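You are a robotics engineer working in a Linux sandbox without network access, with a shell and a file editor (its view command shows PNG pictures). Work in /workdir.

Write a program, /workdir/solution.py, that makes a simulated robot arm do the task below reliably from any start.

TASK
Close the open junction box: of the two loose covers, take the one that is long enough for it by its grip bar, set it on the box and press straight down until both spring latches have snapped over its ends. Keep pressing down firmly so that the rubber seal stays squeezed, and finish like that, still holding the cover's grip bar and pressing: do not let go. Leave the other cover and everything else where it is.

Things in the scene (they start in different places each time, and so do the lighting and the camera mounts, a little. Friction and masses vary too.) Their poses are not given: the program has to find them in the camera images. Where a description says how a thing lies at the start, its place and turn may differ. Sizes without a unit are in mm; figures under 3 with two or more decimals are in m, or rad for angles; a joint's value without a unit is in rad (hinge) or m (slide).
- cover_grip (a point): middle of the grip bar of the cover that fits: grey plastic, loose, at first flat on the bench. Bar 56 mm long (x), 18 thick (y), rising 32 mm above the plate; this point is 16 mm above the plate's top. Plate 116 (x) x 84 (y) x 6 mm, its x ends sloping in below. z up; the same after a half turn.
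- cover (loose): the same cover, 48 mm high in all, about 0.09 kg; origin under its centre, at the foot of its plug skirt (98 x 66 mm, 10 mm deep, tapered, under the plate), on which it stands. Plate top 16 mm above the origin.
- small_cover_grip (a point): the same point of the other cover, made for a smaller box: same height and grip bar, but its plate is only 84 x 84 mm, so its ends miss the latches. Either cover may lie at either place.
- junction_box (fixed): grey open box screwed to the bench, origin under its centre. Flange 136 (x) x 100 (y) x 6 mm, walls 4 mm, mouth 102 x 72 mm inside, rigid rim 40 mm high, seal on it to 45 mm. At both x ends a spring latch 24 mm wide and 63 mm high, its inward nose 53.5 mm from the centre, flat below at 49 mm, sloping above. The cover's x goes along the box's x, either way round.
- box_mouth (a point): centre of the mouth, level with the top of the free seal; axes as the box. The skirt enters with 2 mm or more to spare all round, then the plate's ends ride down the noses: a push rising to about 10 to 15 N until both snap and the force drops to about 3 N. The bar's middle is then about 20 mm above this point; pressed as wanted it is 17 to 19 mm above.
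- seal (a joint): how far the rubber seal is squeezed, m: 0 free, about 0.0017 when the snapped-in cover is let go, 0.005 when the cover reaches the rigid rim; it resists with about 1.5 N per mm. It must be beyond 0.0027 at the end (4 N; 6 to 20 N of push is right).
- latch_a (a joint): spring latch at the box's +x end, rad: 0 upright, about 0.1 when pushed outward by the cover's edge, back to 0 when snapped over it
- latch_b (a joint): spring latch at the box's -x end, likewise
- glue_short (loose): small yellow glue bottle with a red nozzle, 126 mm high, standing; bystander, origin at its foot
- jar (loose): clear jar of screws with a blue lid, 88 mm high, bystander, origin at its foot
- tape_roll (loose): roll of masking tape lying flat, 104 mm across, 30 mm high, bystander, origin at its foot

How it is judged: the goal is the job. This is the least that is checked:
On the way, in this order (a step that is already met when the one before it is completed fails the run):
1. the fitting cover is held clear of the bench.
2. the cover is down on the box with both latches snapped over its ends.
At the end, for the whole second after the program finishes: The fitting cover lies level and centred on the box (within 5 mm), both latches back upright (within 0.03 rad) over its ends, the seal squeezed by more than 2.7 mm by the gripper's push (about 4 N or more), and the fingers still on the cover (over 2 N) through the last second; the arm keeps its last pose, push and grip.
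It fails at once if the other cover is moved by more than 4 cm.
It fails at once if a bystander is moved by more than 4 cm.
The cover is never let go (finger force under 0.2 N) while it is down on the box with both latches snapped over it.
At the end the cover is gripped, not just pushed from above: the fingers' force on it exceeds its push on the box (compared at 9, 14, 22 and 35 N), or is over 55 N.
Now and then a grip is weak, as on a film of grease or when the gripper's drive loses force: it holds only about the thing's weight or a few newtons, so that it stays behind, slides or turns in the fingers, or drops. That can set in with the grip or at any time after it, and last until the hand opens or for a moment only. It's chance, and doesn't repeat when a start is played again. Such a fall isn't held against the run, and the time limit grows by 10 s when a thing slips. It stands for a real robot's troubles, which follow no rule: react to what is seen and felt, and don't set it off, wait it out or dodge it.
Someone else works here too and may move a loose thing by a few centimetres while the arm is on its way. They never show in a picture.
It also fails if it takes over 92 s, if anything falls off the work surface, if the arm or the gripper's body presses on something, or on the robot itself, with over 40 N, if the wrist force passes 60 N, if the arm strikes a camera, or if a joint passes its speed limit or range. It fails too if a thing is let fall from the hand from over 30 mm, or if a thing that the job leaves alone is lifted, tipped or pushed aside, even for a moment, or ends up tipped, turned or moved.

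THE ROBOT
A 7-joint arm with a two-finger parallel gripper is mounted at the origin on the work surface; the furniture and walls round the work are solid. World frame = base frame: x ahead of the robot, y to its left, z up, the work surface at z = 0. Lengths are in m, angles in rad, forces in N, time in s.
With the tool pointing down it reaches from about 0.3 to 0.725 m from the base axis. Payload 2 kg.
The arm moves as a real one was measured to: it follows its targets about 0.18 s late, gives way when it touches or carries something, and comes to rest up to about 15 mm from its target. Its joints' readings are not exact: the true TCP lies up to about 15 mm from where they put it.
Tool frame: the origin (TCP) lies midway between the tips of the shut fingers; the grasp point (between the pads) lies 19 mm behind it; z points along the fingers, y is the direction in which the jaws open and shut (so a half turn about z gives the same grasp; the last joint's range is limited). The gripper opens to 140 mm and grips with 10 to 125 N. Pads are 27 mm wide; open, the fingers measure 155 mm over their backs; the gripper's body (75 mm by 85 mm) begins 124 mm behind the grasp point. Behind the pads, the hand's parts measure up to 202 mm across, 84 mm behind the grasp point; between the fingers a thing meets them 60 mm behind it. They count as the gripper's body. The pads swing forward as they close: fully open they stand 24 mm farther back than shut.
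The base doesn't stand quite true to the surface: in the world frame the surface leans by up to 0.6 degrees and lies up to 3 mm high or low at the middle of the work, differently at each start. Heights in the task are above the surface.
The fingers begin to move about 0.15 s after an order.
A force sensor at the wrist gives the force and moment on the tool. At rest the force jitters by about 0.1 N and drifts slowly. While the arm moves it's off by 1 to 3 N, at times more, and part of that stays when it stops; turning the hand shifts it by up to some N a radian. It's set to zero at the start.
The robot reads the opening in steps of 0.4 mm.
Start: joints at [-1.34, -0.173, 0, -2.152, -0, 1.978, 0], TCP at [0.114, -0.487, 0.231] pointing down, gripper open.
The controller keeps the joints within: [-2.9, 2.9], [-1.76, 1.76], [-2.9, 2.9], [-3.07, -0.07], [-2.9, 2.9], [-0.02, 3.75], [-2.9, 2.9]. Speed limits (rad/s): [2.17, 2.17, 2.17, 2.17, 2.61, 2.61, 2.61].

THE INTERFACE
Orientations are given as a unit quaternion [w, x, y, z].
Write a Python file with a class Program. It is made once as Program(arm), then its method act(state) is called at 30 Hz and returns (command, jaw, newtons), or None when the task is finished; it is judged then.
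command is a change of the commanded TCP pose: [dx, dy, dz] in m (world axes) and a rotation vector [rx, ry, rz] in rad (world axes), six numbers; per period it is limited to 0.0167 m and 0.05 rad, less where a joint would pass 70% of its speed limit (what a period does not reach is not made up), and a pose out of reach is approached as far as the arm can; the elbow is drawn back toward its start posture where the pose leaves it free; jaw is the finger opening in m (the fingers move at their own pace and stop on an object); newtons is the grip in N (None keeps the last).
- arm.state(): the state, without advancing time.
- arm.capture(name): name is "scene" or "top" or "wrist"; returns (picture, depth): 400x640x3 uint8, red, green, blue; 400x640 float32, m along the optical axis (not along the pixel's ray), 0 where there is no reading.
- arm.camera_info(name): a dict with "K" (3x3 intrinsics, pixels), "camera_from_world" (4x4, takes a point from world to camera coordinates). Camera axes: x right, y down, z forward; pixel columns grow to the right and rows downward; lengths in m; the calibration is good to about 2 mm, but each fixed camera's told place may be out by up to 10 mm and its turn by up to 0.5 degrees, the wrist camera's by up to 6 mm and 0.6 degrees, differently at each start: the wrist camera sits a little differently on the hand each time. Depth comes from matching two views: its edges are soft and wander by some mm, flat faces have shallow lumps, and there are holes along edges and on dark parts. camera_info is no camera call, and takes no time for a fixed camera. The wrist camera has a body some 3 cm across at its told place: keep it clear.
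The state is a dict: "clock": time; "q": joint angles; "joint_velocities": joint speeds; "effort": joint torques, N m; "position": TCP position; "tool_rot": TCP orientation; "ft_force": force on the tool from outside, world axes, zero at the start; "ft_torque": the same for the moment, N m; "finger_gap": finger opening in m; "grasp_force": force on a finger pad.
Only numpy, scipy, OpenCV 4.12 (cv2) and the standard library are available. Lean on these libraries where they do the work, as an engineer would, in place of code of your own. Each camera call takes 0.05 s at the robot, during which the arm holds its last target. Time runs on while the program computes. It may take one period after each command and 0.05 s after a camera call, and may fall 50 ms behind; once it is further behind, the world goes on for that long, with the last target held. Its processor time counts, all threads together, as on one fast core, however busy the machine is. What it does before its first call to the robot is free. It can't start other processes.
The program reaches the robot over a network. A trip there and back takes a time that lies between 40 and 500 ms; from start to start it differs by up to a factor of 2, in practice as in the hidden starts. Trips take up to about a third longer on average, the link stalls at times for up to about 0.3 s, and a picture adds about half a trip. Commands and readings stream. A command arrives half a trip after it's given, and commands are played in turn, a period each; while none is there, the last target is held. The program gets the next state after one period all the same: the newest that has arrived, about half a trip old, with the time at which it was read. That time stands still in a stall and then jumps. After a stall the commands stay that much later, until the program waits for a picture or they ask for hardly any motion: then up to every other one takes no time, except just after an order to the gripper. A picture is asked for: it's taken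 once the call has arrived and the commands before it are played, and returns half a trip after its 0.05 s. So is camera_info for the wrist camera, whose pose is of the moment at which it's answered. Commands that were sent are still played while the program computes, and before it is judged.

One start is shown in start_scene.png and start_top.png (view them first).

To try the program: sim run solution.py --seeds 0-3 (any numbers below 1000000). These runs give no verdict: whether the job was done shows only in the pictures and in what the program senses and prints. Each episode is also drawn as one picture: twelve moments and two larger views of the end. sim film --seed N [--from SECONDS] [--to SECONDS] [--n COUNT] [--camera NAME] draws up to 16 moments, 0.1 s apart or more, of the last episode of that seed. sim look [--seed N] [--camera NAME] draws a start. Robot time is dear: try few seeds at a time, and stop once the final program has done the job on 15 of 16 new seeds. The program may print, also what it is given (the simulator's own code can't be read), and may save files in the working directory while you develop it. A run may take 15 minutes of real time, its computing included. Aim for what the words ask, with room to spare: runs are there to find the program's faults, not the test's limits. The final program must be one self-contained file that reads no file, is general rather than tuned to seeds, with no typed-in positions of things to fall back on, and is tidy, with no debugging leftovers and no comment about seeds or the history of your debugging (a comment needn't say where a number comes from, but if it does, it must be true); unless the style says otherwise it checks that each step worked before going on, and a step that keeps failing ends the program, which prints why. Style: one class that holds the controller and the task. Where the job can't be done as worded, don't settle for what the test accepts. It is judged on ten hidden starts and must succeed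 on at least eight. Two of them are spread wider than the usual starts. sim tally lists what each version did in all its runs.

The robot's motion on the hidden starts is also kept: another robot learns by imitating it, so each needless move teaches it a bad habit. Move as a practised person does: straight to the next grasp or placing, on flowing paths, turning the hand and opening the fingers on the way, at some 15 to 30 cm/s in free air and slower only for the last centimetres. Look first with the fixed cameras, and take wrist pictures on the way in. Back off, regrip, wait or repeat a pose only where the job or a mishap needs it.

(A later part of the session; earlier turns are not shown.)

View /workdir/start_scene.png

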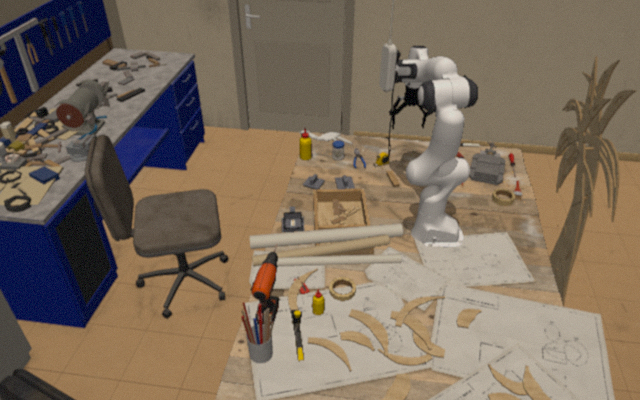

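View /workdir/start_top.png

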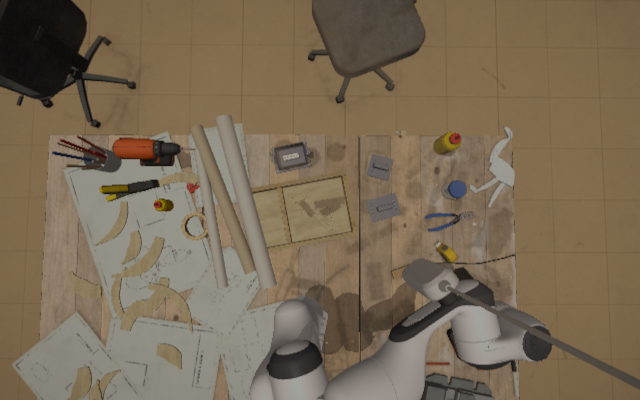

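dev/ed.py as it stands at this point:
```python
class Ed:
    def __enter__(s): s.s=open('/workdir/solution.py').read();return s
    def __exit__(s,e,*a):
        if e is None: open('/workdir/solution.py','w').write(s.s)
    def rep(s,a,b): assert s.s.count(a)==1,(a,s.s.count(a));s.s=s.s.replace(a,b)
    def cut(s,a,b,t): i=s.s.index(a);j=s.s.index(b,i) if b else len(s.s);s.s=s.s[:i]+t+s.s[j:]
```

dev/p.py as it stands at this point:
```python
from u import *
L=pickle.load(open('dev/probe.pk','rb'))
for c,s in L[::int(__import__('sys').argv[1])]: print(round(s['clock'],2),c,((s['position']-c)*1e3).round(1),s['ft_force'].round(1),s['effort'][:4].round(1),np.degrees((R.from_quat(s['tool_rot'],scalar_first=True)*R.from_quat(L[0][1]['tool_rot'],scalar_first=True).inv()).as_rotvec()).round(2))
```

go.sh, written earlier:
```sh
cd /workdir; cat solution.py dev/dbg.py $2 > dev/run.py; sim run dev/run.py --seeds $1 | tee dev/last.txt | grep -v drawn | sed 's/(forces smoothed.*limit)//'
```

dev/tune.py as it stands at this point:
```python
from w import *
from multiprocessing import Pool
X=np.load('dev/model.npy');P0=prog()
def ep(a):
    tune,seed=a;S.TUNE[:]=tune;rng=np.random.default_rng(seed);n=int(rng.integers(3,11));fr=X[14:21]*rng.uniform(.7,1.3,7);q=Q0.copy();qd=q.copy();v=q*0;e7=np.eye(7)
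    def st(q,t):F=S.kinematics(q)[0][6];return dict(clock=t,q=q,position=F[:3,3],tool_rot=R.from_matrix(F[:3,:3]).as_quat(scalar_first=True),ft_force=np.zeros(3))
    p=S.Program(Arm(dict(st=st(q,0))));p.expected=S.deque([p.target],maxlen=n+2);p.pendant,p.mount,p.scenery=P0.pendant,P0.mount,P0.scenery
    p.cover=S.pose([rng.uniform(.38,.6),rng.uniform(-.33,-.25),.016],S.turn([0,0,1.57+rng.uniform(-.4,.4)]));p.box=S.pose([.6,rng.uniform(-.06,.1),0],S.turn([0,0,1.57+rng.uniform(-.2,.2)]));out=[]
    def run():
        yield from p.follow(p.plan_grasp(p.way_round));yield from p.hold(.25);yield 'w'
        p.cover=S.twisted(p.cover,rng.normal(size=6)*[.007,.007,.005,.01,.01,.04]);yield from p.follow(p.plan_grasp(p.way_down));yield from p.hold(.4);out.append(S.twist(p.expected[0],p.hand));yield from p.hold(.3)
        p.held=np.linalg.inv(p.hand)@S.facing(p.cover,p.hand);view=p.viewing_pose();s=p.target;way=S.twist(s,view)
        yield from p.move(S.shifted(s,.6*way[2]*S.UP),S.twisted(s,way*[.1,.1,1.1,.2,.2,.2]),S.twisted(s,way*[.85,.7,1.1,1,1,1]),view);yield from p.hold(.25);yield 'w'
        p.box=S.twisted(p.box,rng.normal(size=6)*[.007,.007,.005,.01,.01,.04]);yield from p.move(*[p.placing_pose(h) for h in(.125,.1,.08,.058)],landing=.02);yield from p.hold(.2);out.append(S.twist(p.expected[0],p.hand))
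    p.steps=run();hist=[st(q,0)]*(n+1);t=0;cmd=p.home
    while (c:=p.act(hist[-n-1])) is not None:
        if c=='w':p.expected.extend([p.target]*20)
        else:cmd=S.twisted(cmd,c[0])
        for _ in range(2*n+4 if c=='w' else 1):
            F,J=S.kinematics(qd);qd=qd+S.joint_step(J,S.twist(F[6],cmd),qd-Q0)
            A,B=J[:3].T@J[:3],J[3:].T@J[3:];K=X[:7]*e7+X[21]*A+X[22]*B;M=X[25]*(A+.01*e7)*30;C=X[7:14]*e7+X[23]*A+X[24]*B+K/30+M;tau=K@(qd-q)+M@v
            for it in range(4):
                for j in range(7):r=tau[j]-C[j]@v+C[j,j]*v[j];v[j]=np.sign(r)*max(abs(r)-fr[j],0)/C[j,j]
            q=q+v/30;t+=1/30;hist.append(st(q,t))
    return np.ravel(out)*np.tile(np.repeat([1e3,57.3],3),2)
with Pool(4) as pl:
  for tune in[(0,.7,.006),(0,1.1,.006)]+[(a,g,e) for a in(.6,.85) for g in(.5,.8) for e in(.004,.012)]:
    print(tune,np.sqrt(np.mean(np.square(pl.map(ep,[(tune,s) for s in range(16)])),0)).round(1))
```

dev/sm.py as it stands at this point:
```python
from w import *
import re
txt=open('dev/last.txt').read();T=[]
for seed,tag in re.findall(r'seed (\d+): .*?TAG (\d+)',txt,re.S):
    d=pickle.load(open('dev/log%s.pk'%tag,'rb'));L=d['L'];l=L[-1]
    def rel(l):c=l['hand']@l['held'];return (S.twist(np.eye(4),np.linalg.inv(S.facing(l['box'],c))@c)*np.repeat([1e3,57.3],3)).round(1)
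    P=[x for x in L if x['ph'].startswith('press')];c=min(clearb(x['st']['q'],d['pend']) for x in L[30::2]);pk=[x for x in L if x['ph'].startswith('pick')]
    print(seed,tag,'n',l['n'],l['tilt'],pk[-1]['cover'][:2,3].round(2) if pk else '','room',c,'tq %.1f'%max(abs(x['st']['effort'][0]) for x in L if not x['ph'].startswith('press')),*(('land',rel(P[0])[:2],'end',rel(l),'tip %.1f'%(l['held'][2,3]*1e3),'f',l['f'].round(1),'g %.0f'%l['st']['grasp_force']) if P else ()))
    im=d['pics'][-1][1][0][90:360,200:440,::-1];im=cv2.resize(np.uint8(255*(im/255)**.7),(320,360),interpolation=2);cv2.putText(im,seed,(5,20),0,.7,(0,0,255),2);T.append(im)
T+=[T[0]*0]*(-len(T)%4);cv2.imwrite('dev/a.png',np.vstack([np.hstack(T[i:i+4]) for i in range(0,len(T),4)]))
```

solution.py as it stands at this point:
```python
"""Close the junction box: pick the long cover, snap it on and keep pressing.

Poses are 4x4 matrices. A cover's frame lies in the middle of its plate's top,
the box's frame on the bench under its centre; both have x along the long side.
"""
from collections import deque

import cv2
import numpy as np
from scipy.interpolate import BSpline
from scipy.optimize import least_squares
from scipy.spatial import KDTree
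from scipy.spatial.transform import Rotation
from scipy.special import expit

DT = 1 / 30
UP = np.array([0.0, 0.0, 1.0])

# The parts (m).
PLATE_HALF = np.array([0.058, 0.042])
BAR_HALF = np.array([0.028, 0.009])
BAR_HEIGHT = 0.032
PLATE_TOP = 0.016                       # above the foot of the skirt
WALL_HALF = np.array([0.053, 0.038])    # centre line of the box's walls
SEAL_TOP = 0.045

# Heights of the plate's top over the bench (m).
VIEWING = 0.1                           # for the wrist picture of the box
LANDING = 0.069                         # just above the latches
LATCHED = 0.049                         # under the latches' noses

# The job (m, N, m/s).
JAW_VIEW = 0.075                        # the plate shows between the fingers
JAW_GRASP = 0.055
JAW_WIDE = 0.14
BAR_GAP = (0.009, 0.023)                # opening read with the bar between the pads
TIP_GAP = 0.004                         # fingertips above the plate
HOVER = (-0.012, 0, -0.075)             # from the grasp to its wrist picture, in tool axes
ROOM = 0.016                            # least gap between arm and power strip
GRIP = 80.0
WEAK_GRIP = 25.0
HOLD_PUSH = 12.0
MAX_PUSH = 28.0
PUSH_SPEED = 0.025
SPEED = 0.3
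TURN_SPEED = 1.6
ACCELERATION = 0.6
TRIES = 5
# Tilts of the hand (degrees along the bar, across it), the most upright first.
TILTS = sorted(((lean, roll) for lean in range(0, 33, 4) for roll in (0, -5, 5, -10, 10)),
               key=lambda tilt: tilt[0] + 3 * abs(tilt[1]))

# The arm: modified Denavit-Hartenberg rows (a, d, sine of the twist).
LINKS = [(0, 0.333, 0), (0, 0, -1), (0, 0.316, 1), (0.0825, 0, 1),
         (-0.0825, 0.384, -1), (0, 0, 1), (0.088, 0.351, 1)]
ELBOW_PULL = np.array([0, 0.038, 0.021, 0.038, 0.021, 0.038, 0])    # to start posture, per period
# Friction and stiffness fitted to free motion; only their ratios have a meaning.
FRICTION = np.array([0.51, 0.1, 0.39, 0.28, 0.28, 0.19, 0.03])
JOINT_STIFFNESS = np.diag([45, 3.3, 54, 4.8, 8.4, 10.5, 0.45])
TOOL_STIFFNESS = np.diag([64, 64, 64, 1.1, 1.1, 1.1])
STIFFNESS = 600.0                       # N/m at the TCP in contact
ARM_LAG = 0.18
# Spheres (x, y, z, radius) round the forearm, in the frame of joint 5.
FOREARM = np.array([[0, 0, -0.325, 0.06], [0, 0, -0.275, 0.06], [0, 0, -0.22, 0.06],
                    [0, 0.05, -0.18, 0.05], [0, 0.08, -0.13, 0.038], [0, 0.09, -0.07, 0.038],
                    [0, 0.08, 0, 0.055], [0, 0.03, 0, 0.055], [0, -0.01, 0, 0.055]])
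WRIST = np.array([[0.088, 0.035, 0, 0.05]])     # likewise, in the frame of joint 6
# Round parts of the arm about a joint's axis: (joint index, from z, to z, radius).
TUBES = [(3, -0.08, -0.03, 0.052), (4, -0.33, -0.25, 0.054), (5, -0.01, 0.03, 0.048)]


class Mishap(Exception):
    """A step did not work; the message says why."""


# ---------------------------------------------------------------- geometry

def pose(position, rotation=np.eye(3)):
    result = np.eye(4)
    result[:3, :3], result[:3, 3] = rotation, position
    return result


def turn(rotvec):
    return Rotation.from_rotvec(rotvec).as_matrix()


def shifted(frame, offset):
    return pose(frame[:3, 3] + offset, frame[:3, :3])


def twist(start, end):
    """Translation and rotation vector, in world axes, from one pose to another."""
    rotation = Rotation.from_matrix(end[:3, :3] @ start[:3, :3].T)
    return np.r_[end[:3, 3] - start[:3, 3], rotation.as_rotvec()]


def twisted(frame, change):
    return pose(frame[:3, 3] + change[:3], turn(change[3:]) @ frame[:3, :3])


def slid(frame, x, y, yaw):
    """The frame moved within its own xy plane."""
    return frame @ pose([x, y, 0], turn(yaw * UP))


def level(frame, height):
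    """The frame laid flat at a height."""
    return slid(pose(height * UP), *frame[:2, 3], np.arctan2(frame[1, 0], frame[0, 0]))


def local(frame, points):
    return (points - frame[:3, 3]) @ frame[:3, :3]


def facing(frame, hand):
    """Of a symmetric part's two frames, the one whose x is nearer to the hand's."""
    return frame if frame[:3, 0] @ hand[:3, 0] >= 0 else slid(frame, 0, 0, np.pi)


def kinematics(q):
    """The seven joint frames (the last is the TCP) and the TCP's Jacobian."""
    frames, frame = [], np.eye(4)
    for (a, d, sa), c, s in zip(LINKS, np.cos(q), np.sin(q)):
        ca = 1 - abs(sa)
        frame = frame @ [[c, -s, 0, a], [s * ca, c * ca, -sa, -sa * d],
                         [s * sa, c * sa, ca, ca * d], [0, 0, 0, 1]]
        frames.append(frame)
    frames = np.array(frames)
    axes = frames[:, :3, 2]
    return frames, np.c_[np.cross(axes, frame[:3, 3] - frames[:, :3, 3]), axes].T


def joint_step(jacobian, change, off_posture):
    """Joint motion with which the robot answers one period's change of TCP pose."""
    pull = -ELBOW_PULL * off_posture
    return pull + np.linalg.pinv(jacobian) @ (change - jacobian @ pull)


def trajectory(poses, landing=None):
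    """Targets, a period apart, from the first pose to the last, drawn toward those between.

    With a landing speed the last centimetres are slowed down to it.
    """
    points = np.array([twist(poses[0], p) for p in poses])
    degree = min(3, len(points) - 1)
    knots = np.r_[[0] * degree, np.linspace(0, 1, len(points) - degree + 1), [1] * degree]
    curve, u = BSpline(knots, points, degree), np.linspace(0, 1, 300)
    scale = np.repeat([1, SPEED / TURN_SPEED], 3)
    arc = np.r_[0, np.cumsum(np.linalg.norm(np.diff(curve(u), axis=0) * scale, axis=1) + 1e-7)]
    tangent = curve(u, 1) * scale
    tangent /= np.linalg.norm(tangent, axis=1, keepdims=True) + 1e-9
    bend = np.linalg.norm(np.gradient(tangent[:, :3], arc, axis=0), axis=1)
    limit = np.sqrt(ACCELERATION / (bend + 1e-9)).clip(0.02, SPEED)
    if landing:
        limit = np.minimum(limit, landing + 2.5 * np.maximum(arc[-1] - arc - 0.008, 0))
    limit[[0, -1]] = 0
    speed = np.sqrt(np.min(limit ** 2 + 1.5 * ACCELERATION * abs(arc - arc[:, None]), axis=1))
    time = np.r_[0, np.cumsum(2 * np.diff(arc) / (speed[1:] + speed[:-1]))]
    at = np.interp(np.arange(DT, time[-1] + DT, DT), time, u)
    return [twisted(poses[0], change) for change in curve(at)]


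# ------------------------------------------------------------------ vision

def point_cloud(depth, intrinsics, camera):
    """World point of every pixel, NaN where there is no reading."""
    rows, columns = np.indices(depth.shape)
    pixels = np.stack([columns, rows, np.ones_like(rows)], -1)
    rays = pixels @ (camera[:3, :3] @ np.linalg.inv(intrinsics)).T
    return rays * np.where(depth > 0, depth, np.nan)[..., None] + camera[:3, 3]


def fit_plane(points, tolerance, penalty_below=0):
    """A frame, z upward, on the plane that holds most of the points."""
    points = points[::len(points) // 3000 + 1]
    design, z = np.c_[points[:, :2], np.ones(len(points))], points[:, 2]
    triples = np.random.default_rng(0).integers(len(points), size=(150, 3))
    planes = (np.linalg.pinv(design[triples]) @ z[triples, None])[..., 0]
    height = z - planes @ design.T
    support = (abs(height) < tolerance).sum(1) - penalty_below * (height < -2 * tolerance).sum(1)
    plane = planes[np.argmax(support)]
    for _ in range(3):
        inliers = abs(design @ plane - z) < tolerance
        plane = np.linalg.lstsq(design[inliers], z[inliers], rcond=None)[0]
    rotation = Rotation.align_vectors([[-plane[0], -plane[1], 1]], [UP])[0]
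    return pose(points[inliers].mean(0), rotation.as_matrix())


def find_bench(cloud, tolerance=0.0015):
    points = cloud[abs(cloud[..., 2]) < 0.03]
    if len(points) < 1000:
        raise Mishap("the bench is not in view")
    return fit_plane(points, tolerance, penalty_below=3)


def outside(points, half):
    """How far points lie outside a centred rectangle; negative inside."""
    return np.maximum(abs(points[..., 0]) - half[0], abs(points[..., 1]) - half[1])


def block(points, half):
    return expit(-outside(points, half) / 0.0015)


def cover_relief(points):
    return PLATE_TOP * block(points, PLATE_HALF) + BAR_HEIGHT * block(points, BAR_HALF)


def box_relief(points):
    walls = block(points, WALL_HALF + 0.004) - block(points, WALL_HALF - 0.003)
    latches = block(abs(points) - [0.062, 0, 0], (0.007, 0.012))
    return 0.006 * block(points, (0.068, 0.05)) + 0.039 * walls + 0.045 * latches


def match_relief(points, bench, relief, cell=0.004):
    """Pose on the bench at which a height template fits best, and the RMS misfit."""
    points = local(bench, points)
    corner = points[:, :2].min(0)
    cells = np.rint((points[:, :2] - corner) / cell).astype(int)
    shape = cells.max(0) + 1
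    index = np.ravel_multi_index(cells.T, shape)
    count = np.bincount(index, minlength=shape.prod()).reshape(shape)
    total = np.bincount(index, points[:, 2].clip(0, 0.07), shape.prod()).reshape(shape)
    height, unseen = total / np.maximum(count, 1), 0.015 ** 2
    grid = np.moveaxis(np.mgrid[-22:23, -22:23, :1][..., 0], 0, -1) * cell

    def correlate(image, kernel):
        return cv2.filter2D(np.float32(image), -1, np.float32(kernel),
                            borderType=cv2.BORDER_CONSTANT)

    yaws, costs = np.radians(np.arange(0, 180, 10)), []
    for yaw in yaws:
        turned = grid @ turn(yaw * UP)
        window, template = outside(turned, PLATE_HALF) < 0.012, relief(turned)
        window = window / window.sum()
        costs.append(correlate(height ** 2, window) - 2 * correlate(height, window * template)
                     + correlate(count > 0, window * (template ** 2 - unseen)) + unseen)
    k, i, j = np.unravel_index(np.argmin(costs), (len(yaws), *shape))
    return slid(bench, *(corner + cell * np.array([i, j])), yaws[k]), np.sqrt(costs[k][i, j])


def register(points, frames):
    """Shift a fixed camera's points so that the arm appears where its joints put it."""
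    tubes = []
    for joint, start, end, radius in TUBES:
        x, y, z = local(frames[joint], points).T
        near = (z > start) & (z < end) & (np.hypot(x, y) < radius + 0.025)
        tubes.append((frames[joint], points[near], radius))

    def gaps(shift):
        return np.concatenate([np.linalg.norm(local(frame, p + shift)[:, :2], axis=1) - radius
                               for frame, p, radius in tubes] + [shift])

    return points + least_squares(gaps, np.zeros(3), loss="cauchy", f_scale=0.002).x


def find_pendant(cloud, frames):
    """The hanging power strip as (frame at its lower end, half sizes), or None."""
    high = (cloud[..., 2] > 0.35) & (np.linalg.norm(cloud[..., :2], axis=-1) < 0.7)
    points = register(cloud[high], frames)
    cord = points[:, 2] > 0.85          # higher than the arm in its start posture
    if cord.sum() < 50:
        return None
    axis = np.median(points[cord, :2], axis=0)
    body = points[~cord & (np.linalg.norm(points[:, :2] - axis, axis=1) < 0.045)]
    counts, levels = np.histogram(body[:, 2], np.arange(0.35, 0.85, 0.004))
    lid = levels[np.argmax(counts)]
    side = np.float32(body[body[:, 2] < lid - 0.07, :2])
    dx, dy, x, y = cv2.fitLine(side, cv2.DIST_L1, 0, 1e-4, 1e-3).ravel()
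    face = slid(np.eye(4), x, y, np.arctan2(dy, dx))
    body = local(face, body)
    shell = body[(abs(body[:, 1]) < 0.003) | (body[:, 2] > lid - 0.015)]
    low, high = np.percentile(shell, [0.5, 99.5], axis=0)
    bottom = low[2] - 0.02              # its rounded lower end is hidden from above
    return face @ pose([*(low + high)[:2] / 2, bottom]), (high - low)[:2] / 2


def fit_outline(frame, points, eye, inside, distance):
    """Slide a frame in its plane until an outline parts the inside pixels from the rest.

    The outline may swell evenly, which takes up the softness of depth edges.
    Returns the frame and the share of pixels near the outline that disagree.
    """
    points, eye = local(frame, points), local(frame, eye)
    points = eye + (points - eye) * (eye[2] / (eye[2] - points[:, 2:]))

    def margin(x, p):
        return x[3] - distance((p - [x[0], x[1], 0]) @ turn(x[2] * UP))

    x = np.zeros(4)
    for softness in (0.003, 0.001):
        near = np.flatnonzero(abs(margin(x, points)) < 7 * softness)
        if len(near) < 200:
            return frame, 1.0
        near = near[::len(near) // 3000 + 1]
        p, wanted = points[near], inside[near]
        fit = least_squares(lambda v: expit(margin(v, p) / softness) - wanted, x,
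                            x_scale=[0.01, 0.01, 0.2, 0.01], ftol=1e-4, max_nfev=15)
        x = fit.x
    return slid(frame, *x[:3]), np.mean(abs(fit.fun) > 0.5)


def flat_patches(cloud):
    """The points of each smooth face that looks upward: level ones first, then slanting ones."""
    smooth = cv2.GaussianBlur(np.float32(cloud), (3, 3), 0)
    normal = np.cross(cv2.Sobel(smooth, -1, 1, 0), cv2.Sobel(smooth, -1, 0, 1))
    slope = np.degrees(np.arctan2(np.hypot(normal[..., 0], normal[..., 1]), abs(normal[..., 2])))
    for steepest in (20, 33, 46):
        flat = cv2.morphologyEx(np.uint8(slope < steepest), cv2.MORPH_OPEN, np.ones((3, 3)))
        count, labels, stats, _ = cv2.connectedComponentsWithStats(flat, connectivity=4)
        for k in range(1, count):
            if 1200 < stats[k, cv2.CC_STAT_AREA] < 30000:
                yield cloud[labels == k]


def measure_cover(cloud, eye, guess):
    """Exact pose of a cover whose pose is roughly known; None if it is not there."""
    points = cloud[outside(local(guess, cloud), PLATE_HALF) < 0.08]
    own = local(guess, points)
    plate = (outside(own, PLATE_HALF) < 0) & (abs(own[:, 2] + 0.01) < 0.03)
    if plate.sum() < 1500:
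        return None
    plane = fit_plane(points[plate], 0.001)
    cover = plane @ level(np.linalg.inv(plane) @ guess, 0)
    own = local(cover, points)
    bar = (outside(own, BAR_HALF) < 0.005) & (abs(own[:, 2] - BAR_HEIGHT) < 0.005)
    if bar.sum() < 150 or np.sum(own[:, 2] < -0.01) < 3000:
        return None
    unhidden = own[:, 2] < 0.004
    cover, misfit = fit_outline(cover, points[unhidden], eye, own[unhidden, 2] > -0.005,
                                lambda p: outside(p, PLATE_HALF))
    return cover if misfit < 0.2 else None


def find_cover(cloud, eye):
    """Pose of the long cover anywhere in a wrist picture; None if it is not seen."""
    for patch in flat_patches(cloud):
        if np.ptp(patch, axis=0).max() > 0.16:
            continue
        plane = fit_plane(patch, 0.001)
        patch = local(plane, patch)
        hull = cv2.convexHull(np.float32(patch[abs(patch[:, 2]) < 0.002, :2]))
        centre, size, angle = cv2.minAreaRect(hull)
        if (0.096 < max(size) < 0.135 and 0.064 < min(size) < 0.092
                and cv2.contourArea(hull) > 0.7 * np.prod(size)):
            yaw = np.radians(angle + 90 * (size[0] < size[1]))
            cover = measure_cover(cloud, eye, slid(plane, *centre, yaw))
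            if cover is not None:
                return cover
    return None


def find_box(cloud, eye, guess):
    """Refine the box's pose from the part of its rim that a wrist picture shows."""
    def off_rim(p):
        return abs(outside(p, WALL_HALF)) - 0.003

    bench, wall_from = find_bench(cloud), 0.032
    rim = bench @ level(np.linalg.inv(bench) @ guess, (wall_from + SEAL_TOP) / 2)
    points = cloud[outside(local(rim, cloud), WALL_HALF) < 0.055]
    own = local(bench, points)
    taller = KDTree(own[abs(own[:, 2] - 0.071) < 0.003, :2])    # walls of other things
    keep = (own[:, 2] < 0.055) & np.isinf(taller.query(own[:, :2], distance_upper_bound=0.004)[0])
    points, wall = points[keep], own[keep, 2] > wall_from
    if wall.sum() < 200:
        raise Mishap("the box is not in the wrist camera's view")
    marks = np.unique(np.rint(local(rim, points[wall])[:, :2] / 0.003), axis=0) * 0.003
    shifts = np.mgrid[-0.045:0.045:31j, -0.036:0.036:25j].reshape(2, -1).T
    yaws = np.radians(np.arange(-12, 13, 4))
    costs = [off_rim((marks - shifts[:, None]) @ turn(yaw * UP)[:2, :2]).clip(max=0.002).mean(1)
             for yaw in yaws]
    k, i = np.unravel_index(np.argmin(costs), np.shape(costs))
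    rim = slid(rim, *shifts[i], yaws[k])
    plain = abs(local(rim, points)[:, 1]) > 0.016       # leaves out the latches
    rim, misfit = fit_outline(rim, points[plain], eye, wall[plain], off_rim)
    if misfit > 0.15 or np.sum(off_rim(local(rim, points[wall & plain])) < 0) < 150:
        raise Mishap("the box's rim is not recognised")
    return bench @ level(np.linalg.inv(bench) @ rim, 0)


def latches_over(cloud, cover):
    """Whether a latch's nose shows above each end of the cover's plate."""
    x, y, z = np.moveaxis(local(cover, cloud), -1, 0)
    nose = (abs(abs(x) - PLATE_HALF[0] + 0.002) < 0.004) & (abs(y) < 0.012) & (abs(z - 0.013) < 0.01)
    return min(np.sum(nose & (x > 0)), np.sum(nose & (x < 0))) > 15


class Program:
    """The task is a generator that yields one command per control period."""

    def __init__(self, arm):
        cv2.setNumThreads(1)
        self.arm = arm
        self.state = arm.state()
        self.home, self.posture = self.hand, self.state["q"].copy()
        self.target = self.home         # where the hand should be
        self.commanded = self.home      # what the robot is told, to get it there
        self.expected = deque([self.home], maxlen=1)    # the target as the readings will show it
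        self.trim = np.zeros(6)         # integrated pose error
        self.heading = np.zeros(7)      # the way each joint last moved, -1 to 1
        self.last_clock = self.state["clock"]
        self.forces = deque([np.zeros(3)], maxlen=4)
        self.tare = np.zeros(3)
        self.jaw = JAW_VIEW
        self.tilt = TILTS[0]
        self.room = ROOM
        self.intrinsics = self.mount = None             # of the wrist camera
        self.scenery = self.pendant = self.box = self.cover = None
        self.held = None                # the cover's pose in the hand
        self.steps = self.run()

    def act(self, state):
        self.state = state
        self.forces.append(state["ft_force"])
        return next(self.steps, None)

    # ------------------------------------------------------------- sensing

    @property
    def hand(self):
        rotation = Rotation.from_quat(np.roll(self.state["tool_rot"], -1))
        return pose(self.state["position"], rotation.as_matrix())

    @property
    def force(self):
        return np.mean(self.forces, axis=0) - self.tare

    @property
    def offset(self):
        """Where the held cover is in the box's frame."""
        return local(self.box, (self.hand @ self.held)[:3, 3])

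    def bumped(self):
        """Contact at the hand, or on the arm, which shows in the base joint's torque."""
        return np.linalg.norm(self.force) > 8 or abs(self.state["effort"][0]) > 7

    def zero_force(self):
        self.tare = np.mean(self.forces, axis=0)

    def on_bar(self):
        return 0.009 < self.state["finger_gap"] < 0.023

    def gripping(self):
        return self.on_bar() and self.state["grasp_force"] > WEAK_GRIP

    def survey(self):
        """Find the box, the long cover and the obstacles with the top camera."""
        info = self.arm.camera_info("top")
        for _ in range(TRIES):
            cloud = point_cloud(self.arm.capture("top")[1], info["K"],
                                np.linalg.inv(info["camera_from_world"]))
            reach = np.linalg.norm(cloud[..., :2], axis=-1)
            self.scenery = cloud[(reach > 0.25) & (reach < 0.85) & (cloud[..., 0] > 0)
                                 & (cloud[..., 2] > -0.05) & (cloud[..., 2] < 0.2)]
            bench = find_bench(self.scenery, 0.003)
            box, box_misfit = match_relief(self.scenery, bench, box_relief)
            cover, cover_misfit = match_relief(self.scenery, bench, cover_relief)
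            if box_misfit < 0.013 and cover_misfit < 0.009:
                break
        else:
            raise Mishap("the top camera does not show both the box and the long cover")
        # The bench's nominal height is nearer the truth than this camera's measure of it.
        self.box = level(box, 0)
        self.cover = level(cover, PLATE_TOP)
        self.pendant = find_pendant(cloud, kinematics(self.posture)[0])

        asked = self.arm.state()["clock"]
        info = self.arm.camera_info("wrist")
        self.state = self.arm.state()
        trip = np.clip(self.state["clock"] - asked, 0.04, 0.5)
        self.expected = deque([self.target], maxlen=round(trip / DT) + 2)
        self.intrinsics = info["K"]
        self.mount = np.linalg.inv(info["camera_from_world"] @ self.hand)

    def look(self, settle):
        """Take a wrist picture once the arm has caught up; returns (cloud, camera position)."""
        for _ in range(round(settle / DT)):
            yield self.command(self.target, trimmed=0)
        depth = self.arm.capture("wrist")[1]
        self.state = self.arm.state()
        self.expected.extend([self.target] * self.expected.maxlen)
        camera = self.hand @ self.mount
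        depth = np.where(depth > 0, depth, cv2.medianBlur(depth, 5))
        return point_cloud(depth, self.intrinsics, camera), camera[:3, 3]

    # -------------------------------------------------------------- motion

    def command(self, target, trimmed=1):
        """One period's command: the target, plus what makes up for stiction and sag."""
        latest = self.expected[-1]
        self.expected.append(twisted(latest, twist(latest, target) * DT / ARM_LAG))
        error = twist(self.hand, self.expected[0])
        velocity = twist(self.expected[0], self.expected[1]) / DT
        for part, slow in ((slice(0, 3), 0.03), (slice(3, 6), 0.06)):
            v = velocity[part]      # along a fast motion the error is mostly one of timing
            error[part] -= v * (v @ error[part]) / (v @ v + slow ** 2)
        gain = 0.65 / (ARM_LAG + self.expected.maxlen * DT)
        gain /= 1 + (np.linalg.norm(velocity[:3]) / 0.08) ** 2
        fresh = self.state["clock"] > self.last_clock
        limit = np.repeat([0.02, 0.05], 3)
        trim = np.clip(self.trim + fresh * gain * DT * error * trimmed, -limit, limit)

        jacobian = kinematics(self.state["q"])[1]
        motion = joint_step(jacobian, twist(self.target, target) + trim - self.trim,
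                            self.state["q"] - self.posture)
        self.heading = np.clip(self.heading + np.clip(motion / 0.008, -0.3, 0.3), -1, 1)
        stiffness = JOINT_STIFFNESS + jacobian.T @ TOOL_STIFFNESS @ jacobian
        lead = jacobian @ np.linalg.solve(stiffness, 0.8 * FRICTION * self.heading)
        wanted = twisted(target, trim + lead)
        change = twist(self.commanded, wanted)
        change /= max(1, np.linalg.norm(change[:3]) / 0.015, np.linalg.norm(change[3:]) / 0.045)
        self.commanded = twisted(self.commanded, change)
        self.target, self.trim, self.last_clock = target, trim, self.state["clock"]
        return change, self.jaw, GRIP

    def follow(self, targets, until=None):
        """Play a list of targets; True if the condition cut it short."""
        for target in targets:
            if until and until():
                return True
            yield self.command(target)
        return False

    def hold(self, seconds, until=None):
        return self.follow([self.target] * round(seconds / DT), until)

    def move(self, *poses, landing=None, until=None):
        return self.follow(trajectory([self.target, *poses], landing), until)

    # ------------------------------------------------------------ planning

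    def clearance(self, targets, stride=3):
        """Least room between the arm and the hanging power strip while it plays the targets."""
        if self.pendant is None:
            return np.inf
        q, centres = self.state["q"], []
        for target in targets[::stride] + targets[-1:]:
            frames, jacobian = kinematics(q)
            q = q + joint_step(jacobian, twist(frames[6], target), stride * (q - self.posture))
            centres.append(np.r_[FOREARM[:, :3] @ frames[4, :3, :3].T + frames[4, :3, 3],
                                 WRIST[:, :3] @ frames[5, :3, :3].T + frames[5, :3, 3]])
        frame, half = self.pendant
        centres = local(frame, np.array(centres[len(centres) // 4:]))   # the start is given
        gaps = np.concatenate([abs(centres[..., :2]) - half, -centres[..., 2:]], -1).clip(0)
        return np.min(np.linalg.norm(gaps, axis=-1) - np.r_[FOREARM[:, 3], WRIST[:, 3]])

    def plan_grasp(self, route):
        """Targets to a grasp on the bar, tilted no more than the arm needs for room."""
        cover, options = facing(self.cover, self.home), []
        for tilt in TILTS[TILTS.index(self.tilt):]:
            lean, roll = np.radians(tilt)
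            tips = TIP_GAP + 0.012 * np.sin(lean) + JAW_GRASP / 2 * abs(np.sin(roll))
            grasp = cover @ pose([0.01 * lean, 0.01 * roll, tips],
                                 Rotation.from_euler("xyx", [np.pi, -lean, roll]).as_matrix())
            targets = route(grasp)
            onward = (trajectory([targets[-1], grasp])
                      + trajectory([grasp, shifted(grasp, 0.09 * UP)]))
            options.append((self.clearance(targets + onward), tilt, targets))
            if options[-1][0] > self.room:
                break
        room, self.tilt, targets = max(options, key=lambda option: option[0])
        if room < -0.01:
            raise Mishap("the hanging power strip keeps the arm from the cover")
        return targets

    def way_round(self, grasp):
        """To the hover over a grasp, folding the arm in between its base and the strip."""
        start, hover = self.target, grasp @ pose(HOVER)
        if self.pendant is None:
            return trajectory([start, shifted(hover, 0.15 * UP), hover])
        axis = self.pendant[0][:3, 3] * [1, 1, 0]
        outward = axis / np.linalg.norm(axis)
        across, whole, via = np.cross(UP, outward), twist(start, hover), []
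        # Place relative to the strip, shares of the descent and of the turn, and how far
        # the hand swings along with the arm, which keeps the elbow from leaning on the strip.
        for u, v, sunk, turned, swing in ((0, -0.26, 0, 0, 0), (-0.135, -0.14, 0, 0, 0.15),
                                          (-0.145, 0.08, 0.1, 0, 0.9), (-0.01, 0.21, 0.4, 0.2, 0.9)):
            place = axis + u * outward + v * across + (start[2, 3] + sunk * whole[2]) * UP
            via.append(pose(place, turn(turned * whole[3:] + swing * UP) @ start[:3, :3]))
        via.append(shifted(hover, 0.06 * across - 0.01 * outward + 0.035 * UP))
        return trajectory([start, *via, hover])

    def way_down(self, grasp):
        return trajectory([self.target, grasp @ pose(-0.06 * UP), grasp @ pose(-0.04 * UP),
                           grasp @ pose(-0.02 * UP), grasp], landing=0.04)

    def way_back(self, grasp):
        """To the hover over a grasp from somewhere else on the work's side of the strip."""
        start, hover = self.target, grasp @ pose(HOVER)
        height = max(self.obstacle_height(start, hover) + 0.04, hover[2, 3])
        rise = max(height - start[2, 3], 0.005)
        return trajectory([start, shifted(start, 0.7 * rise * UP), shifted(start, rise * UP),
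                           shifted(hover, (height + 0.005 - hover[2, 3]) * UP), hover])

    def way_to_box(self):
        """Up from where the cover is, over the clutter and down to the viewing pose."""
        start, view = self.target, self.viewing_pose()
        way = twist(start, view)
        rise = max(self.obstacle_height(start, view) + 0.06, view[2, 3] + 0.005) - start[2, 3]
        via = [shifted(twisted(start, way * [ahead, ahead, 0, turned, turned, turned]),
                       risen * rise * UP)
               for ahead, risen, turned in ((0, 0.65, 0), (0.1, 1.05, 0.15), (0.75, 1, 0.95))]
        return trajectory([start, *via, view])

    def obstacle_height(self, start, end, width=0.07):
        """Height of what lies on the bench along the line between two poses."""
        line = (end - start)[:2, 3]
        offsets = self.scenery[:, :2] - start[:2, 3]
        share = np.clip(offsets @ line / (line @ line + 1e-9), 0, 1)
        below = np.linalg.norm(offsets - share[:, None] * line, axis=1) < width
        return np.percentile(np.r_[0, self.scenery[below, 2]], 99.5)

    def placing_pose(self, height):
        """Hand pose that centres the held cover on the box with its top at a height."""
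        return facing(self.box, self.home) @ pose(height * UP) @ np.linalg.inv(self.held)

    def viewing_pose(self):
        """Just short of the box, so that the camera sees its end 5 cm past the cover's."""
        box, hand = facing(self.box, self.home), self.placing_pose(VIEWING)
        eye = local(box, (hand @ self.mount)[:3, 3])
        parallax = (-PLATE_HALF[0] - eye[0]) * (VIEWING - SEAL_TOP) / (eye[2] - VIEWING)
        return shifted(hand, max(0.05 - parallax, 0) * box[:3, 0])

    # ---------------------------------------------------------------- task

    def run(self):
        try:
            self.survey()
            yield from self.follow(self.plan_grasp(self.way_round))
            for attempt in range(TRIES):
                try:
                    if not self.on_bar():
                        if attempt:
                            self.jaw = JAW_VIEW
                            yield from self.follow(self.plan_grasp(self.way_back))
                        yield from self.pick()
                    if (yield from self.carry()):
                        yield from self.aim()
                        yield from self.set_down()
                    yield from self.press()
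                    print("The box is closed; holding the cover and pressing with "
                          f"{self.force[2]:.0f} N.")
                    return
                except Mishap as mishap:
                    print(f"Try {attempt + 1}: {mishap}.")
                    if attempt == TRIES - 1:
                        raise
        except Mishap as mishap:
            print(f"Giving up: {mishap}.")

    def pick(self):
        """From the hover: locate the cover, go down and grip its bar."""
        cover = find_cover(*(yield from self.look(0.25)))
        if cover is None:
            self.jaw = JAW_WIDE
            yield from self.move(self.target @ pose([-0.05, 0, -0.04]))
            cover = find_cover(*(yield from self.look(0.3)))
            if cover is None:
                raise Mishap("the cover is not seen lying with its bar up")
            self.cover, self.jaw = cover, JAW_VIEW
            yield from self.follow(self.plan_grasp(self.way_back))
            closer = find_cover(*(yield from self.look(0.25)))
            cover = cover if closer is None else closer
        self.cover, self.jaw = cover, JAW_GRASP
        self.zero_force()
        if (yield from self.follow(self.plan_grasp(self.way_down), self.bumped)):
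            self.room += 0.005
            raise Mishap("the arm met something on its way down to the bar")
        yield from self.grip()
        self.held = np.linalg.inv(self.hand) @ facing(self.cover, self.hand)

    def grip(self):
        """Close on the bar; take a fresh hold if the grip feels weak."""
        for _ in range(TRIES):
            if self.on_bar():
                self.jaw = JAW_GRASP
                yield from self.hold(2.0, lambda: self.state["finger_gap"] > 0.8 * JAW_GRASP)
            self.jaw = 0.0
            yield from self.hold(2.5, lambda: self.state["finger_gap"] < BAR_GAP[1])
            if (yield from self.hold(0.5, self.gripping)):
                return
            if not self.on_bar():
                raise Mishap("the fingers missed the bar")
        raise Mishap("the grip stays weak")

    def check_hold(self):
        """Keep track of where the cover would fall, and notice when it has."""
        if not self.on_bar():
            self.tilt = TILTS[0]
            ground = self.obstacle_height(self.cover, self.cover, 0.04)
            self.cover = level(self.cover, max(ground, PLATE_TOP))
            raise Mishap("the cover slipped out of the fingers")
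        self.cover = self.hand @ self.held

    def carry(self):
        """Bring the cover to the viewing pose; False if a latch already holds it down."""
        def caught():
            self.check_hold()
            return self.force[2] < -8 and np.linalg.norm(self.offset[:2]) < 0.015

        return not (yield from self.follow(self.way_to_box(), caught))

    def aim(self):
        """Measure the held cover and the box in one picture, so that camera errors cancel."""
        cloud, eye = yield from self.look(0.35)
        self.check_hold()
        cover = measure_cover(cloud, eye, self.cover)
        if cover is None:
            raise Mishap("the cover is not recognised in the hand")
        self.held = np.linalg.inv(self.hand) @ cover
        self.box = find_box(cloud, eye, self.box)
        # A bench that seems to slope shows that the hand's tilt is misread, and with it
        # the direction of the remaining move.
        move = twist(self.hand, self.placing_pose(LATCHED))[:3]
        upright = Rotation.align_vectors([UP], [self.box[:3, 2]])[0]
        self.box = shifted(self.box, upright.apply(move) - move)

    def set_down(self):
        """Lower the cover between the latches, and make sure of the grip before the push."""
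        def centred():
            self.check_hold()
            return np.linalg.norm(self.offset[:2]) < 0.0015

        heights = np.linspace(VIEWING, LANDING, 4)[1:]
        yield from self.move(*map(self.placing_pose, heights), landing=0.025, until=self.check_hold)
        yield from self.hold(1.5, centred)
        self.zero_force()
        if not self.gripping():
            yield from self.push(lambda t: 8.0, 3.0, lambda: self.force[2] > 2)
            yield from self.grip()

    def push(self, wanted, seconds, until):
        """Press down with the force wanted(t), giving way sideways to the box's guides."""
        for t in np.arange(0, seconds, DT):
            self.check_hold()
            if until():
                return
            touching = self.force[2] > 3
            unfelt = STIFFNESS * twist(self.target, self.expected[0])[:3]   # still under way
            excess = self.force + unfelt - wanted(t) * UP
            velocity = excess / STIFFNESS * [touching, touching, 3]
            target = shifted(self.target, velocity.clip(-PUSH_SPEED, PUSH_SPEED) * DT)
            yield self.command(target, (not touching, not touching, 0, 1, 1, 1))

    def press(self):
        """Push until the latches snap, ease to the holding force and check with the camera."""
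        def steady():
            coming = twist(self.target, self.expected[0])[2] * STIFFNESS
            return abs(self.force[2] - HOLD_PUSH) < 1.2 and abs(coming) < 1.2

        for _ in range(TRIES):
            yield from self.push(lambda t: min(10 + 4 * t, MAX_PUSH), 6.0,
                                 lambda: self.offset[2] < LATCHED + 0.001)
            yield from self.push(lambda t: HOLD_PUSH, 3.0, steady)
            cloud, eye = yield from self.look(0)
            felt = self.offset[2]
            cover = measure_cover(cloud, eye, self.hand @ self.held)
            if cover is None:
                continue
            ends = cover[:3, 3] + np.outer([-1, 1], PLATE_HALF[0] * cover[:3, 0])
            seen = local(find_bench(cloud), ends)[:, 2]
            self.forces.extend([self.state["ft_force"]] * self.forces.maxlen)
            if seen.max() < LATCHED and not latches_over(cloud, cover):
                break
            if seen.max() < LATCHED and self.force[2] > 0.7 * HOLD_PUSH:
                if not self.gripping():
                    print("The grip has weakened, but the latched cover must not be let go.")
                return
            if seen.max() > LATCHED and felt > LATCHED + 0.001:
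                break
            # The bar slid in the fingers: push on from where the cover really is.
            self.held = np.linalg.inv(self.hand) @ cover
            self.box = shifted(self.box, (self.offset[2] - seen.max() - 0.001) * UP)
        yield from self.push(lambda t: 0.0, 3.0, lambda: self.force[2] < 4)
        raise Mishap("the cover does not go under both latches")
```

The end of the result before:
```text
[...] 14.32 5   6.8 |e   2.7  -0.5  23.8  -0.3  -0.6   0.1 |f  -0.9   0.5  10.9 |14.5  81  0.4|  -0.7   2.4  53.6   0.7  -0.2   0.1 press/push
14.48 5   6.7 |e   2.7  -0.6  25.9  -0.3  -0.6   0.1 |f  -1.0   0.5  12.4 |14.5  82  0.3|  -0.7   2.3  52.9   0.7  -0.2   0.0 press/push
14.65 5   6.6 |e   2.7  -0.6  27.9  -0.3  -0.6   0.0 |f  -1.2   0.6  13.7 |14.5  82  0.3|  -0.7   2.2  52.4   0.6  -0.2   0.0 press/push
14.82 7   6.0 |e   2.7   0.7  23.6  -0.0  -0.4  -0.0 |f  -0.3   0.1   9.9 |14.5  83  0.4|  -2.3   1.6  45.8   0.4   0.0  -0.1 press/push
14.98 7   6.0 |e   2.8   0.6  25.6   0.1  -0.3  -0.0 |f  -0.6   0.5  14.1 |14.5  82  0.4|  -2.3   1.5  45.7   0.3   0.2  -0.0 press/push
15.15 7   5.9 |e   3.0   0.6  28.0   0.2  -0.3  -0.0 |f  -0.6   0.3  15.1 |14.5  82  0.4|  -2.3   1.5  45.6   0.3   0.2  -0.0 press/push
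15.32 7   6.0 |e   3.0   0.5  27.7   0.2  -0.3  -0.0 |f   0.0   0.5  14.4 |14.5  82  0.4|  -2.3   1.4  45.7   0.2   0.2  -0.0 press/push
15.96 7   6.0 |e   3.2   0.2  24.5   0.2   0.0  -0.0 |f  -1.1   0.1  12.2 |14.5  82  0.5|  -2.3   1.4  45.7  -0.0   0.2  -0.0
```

```bash
cd /workdir/dev; python3 - <<'E'
from ed import *
with Ed() as e:
    e.rep("def trajectory(poses, landing=None):","def trajectory(poses, landing=None, stop=True):")
    e.rep("    limit[[0, -1]] = 0\n","    limit[[0, -1] if stop else 0] = 0\n")
    e.rep("""    def move(self, *poses, landing=None, until=None):
        return self.follow(trajectory([self.target, *poses], landing), until)

""","")
    e.rep("self.move(self.target @ pose([-0.05, 0, -0.04]))","self.follow(trajectory([self.target, self.target @ pose([-0.05, 0, -0.04])]))")
    e.cut("        def centred():","        if not self.gripping():\n            yield from self.push",'''        self.zero_force()
        way = [self.placing_pose(height) for height in np.linspace(VIEWING, LANDING, 4)[1:]]
        yield from self.follow(trajectory([self.target, *way], PUSH_SPEED, stop=False),
                               self.check_hold)
''')
    e.rep("""            self.forces.extend([self.state["ft_force"]] * self.forces.maxlen)
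""","")
    e.rep("        self.expected.extend([self.target] * self.expected.maxlen)\n","        self.rebase()\n")
    e.rep("    def follow(",'''    def rebase(self):
        """With the arm at rest: go on from where it is, and forget the readings under way."""
        if TUNE[0]:
            self.trim = self.trim + twist(self.hand, self.target)
            self.target = self.hand
        self.expected.extend([self.target] * self.expected.maxlen)
        self.forces.extend([self.state["ft_force"]] * self.forces.maxlen)

    def follow(''')
    e.rep("gain = 0.65","gain = TUNE[1]");e.rep("/ 0.08) ** 2","/ TUNE[2]) ** 2");e.rep("ARM_LAG = 0.18\n","ARM_LAG = 0.18\nTUNE = [0, 0.65, 0.08, 0.8]\n");e.rep("0.8 * FRICTION","TUNE[3] * FRICTION")
s=open('tune.py').read()
a=s.index("        p.held=np");b=s.index("    p.steps=run")
s=s[:a]+'''        p.held=np.linalg.inv(p.hand)@S.facing(p.cover,p.hand)
        for t in p.way_to_box():yield p.command(t,tune[4])
        for _ in range(10):yield p.command(p.target,0)
        yield 'w'
        p.box=S.twisted(p.box,rng.normal(size=6)*[.007,.007,.003,.01,.01,.04]+[0,-.012,.003,-.026,0,0]);yield from p.follow(S.trajectory([p.target]+[p.placing_pose(h) for h in np.linspace(.1,.069,4)[1:]],.025,False))
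        while p.offset[2]>.063:yield p.command(S.shifted(p.target,-.025/30*S.UP),(1,1,0,1,1,1))
        out.append(S.twist(p.placing_pose(.063),p.hand))
'''+s[b:]
s=s.replace("p.expected.extend([p.target]*20)","pass").replace("    return np.ravel","        if c=='w':p.state=hist[-n-1];p.rebase()\n    return np.ravel")
s=s[:s.index("  for tune in")]+'''  for tune in[(r,g,v,.8,c) for r in(0,1) for g in(.35,.65) for v,c in((.08,1),(.08,0),(.04,1))]+[(0,0,1,1,0),(0,.35,.04,1,1)]:
    print(tune,np.sqrt(np.mean(np.square(pl.map(ep,[(tune,s) for s in range(24)])),0)).round(1))
'''
open('tune.py','w').write(s)
E
cd ..; OMP_NUM_THREADS=1 python3 dev/tune.py
```

```text
(0, 0.35, 0.08, 0.8, 1) [2.2 1.7 1.  0.3 0.2 0.4 1.4 0.7 0.4 0.3 0.2 0.2]
(0, 0.35, 0.08, 0.8, 0) [2.2 1.7 1.  0.3 0.2 0.4 1.4 0.8 0.5 0.3 0.2 0.2]
(0, 0.35, 0.04, 0.8, 1) [2.3 1.7 0.9 0.2 0.2 0.4 1.5 0.7 0.5 0.3 0.1 0.2]
(0, 0.65, 0.08, 0.8, 1) [1.7 1.4 1.5 0.3 0.3 0.5 1.6 0.8 0.5 0.3 0.2 0.1]
(0, 0.65, 0.08, 0.8, 0) [1.7 1.4 1.5 0.3 0.3 0.5 1.6 0.9 0.5 0.3 0.2 0.1]
(0, 0.65, 0.04, 0.8, 1) [1.9 1.5 1.3 0.3 0.2 0.5 1.5 0.7 0.5 0.3 0.2 0.1]
(1, 0.35, 0.08, 0.8, 1) [1.7 1.2 2.3 0.3 0.2 0.7 2.4 0.9 0.5 0.4 0.3 0.2]
(1, 0.35, 0.08, 0.8, 0) [1.7 1.2 2.3 0.3 0.2 0.7 2.4 0.9 0.5 0.4 0.3 0.2]
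(1, 0.35, 0.04, 0.8, 1) [1.9 1.3 2.3 0.3 0.2 0.7 2.6 0.9 0.5 0.4 0.3 0.2]
(1, 0.65, 0.08, 0.8, 1) [1.5 1.2 2.2 0.3 0.3 0.6 2.  0.9 0.4 0.3 0.3 0.1]
(1, 0.65, 0.08, 0.8, 0) [1.5 1.2 2.2 0.3 0.3 0.6 2.1 1.  0.5 0.3 0.3 0.1]
(1, 0.65, 0.04, 0.8, 1) [1.8 1.3 2.3 0.3 0.2 0.7 2.2 0.9 0.6 0.3 0.3 0.2]
(0, 0, 1, 1, 0) [2.4 1.6 1.5 0.2 0.2 0.3 1.1 0.9 0.6 0.3 0.1 0.3]
(0, 0.35, 0.04, 1, 1) [2.2 1.5 1.  0.1 0.2 0.3 1.7 0.6 0.5 0.2 0.1 0.3]
```

```bash
cd /workdir/dev; python3 - <<'E'
from ed import *
with Ed() as e:
    e.cut("    def rebase","    def follow(","")
    e.rep("        self.rebase()\n","""        self.expected.extend([self.target] * self.expected.maxlen)
        self.forces.extend([self.state["ft_force"]] * self.forces.maxlen)
""")
    e.rep("TUNE = [0, 0.65, 0.08, 0.8]\n","");e.rep("TUNE[1]","0.45");e.rep("TUNE[2]","0.06");e.rep("TUNE[3]","0.8")
E
cd ..; sed -i "s/rel(P\[0\])\[:2\]/next((rel(x)[:2] for x in P if rel(x)[2]<64.5),None)/" dev/sm.py; sh dev/go.sh 2,6-16; python3 dev/sm.py
```

View /workdir/dev/a.png

```text
seed 2: ran (15.72 s, 0.71 s of it while the program computed)
  peaks : {'wrist_N': 18.98, 'joint_speed': 0.69}; upsets: ['cover was moved 19 mm at 4.5 s']
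  printed:
    TAG 01181
    The box is closed; holding the cover and pressing with 12 N.
seed 6: ran (15.9 s, 0.66 s of it while the program computed)
  peaks : {'wrist_N': 18.56, 'joint_speed': 0.68}
  printed:
    TAG 79959
    The box is closed; holding the cover and pressing with 12 N.
seed 7: ran (16.82 s, 0.51 s of it while the program computed)
  peaks : {'wrist_N': 25.55, 'joint_speed': 0.51}
  printed:
    TAG 38673
    The box is closed; holding the cover and pressing with 9 N.
seed 8: ran (33.69 s, 0.96 s of it while the program computed)
  peaks : {'wrist_N': 35.88, 'joint_speed': 0.67}; upsets: ['cover was moved 16 mm at 4.6 s']
  printed:
    TAG 50506
    Try 1: the cover does not go under both latches.
    Try 2: the cover does not go under both latches.
    Try 3: the cover does not go under both latches.
    The box is closed; holding the cover and pressing with 12 N.
seed 9: ran (41.52 s, 0.72 s of it while the program computed)
  peaks : {'wrist_N': 29.11, 'joint_speed': 0.47}; upsets: ['cover was moved 22 mm at 4.1 s']
  printed:
    TAG 10048
    Try 1: the cover does not go under both latches.
    Try 2: the cover does not go under both latches.
    The box is closed; holding the cover and pressing with 10 N.
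seed 10: ran (16.06 s, 0.58 s of it while the program computed)
  peaks : {'wrist_N': 23.24, 'joint_speed': 0.51}
  printed:
    TAG 09910
    The box is closed; holding the cover and pressing with 11 N.
seed 11: ran (16.42 s, 0.84 s of it while the program computed)
  peaks : {'wrist_N': 16.78, 'joint_speed': 0.56}
  printed:
    TAG 81273
    The box is closed; holding the cover and pressing with 12 N.
seed 12: ran (16.31 s, 0.58 s of it while the program computed)
  peaks : {'wrist_N': 22.23, 'joint_speed': 0.54}
  printed:
    TAG 78604
    The box is closed; holding the cover and pressing with 11 N.
seed 13: ran (17.77 s, 0.58 s of it while the program computed)
  peaks : {'wrist_N': 25.84, 'joint_speed': 0.57}; upsets: ['cover was moved 32 mm at 3.9 s']
  printed:
    TAG 48726
    The box is closed; holding the cover and pressing with 12 N.
seed 14: ran (16.76 s, 0.68 s of it while the program computed)
  peaks : {'wrist_N': 18.98, 'joint_speed': 0.55}
  printed:
    TAG 74124
    The box is closed; holding the cover and pressing with 10 N.
seed 15: ran (16.77 s, 1.07 s of it while the program computed)
  peaks : {'wrist_N': 14.6, 'joint_speed': 0.69}
  printed:
    TAG 33813
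    The box is closed; holding the cover and pressing with 12 N.
seed 16: ran (16.19 s, 1.07 s of it while the program computed)
  peaks : {'wrist_N': 12.26, 'joint_speed': 0.69}; upsets: ['cover was moved 20 mm at 4.6 s']
  printed:
    TAG 63781
    The box is closed; holding the cover and pressing with 12 N.
12 run
2 01181 n 7 (24, 0) [ 0.49 -0.39] room (0.018, 5) tq 2.1 land [ 1.4 -0.8] end [-2.4  1.6 45.9  0.3 -0.   0.1] tip 12.9 f [ 2.2  1.3 11.9] g 81
6 79959 n 7 (16, 0) [ 0.43 -0.31] room (0.027, 7) tq 2.3 land [2.5 1.5] end [-2.5  1.6 45.6  0.3  0.1 -0.1] tip 8.5 f [-0.4  0.8 12.2] g 81
7 38673 n 7 (4, 0) [ 0.59 -0.33] room (0.022, 6) tq 2.2 land [0.6 1.5] end [-2.7  2.1 46.7  0.1 -0.1 -0.1] tip 8.5 f [-0.5 -0.1  9.5] g 81
8 50506 n 7 (32, 0) [ 0.4  -0.34] room (0.032, 11) tq 2.9 land [ 0.1 -2. ] end [-0.  -2.7 46.9 -0.4  0.5 -0.3] tip 9.8 f [-3.2  2.4 12.2] g 83
9 10048 n 9 (12, 0) [ 0.35 -0.36] room (0.026, 11) tq 2.4 land [ 2.1 -2.8] end [-1.6  1.7 44.6  0.1 -0.2  0.2] tip 12.7 f [-0.9  1.3 10.5] g 86
10 09910 n 7 (0, 0) [ 0.56 -0.26] room (0.026, 11) tq 2.2 land [ 0.1 -1.5] end [-2.7  2.1 46.2  0.2 -0.  -0.2] tip 7.3 f [-1.4  0.1 11. ] g 82
11 81273 n 10 (24, 0) [ 0.37 -0.35] room (0.016, 7) tq 2.1 land [-0.5  1.2] end [-1.3  1.8 47.3  0.6  0.1 -0. ] tip 8.5 f [ 1.7  0.8 12.3] g 81
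12 78604 n 7 (0, 0) [ 0.59 -0.27] room (0.025, 11) tq 2.7 land [-0.   2.3] end [-2.6  2.5 46.3  0.2  0.1 -0.1] tip 7.1 f [-0.2  0.3 10.6] g 81
13 48726 n 9 (0, 0) [ 0.58 -0.28] room (0.027, 11) tq 2.2 land [ 0.3 -0.6] end [-4.1  1.2 46.3  0.2  0.1  0.1] tip 6.9 f [-1.4 -0.  12.2] g 81
14 74124 n 10 (16, 0) [ 0.41 -0.32] room (0.021, 7) tq 2.5 land [ 2.2 -0.8] end [-3.   1.1 45.7  0.3 -0.1 -0.1] tip 8.5 f [1.9 0.5 9.8] g 81
15 33813 n 8 (28, -10) [ 0.47 -0.39] room (0.024, 5) tq 2.2 land [-0.9  0.6] end [-2.5  0.1 45.8  0.3  0.1  0.2] tip 18.2 f [ 1.   1.4 12. ] g 77
16 63781 n 10 (32, 10) [ 0.54 -0.38] room (0.027, 11) tq 2.7 land [ 1.4 -2.5] end [-2.4  2.8 47.2  0.8 -0.3 -0. ] tip 24.7 f [-3.   1.5 11.6] g 81
```

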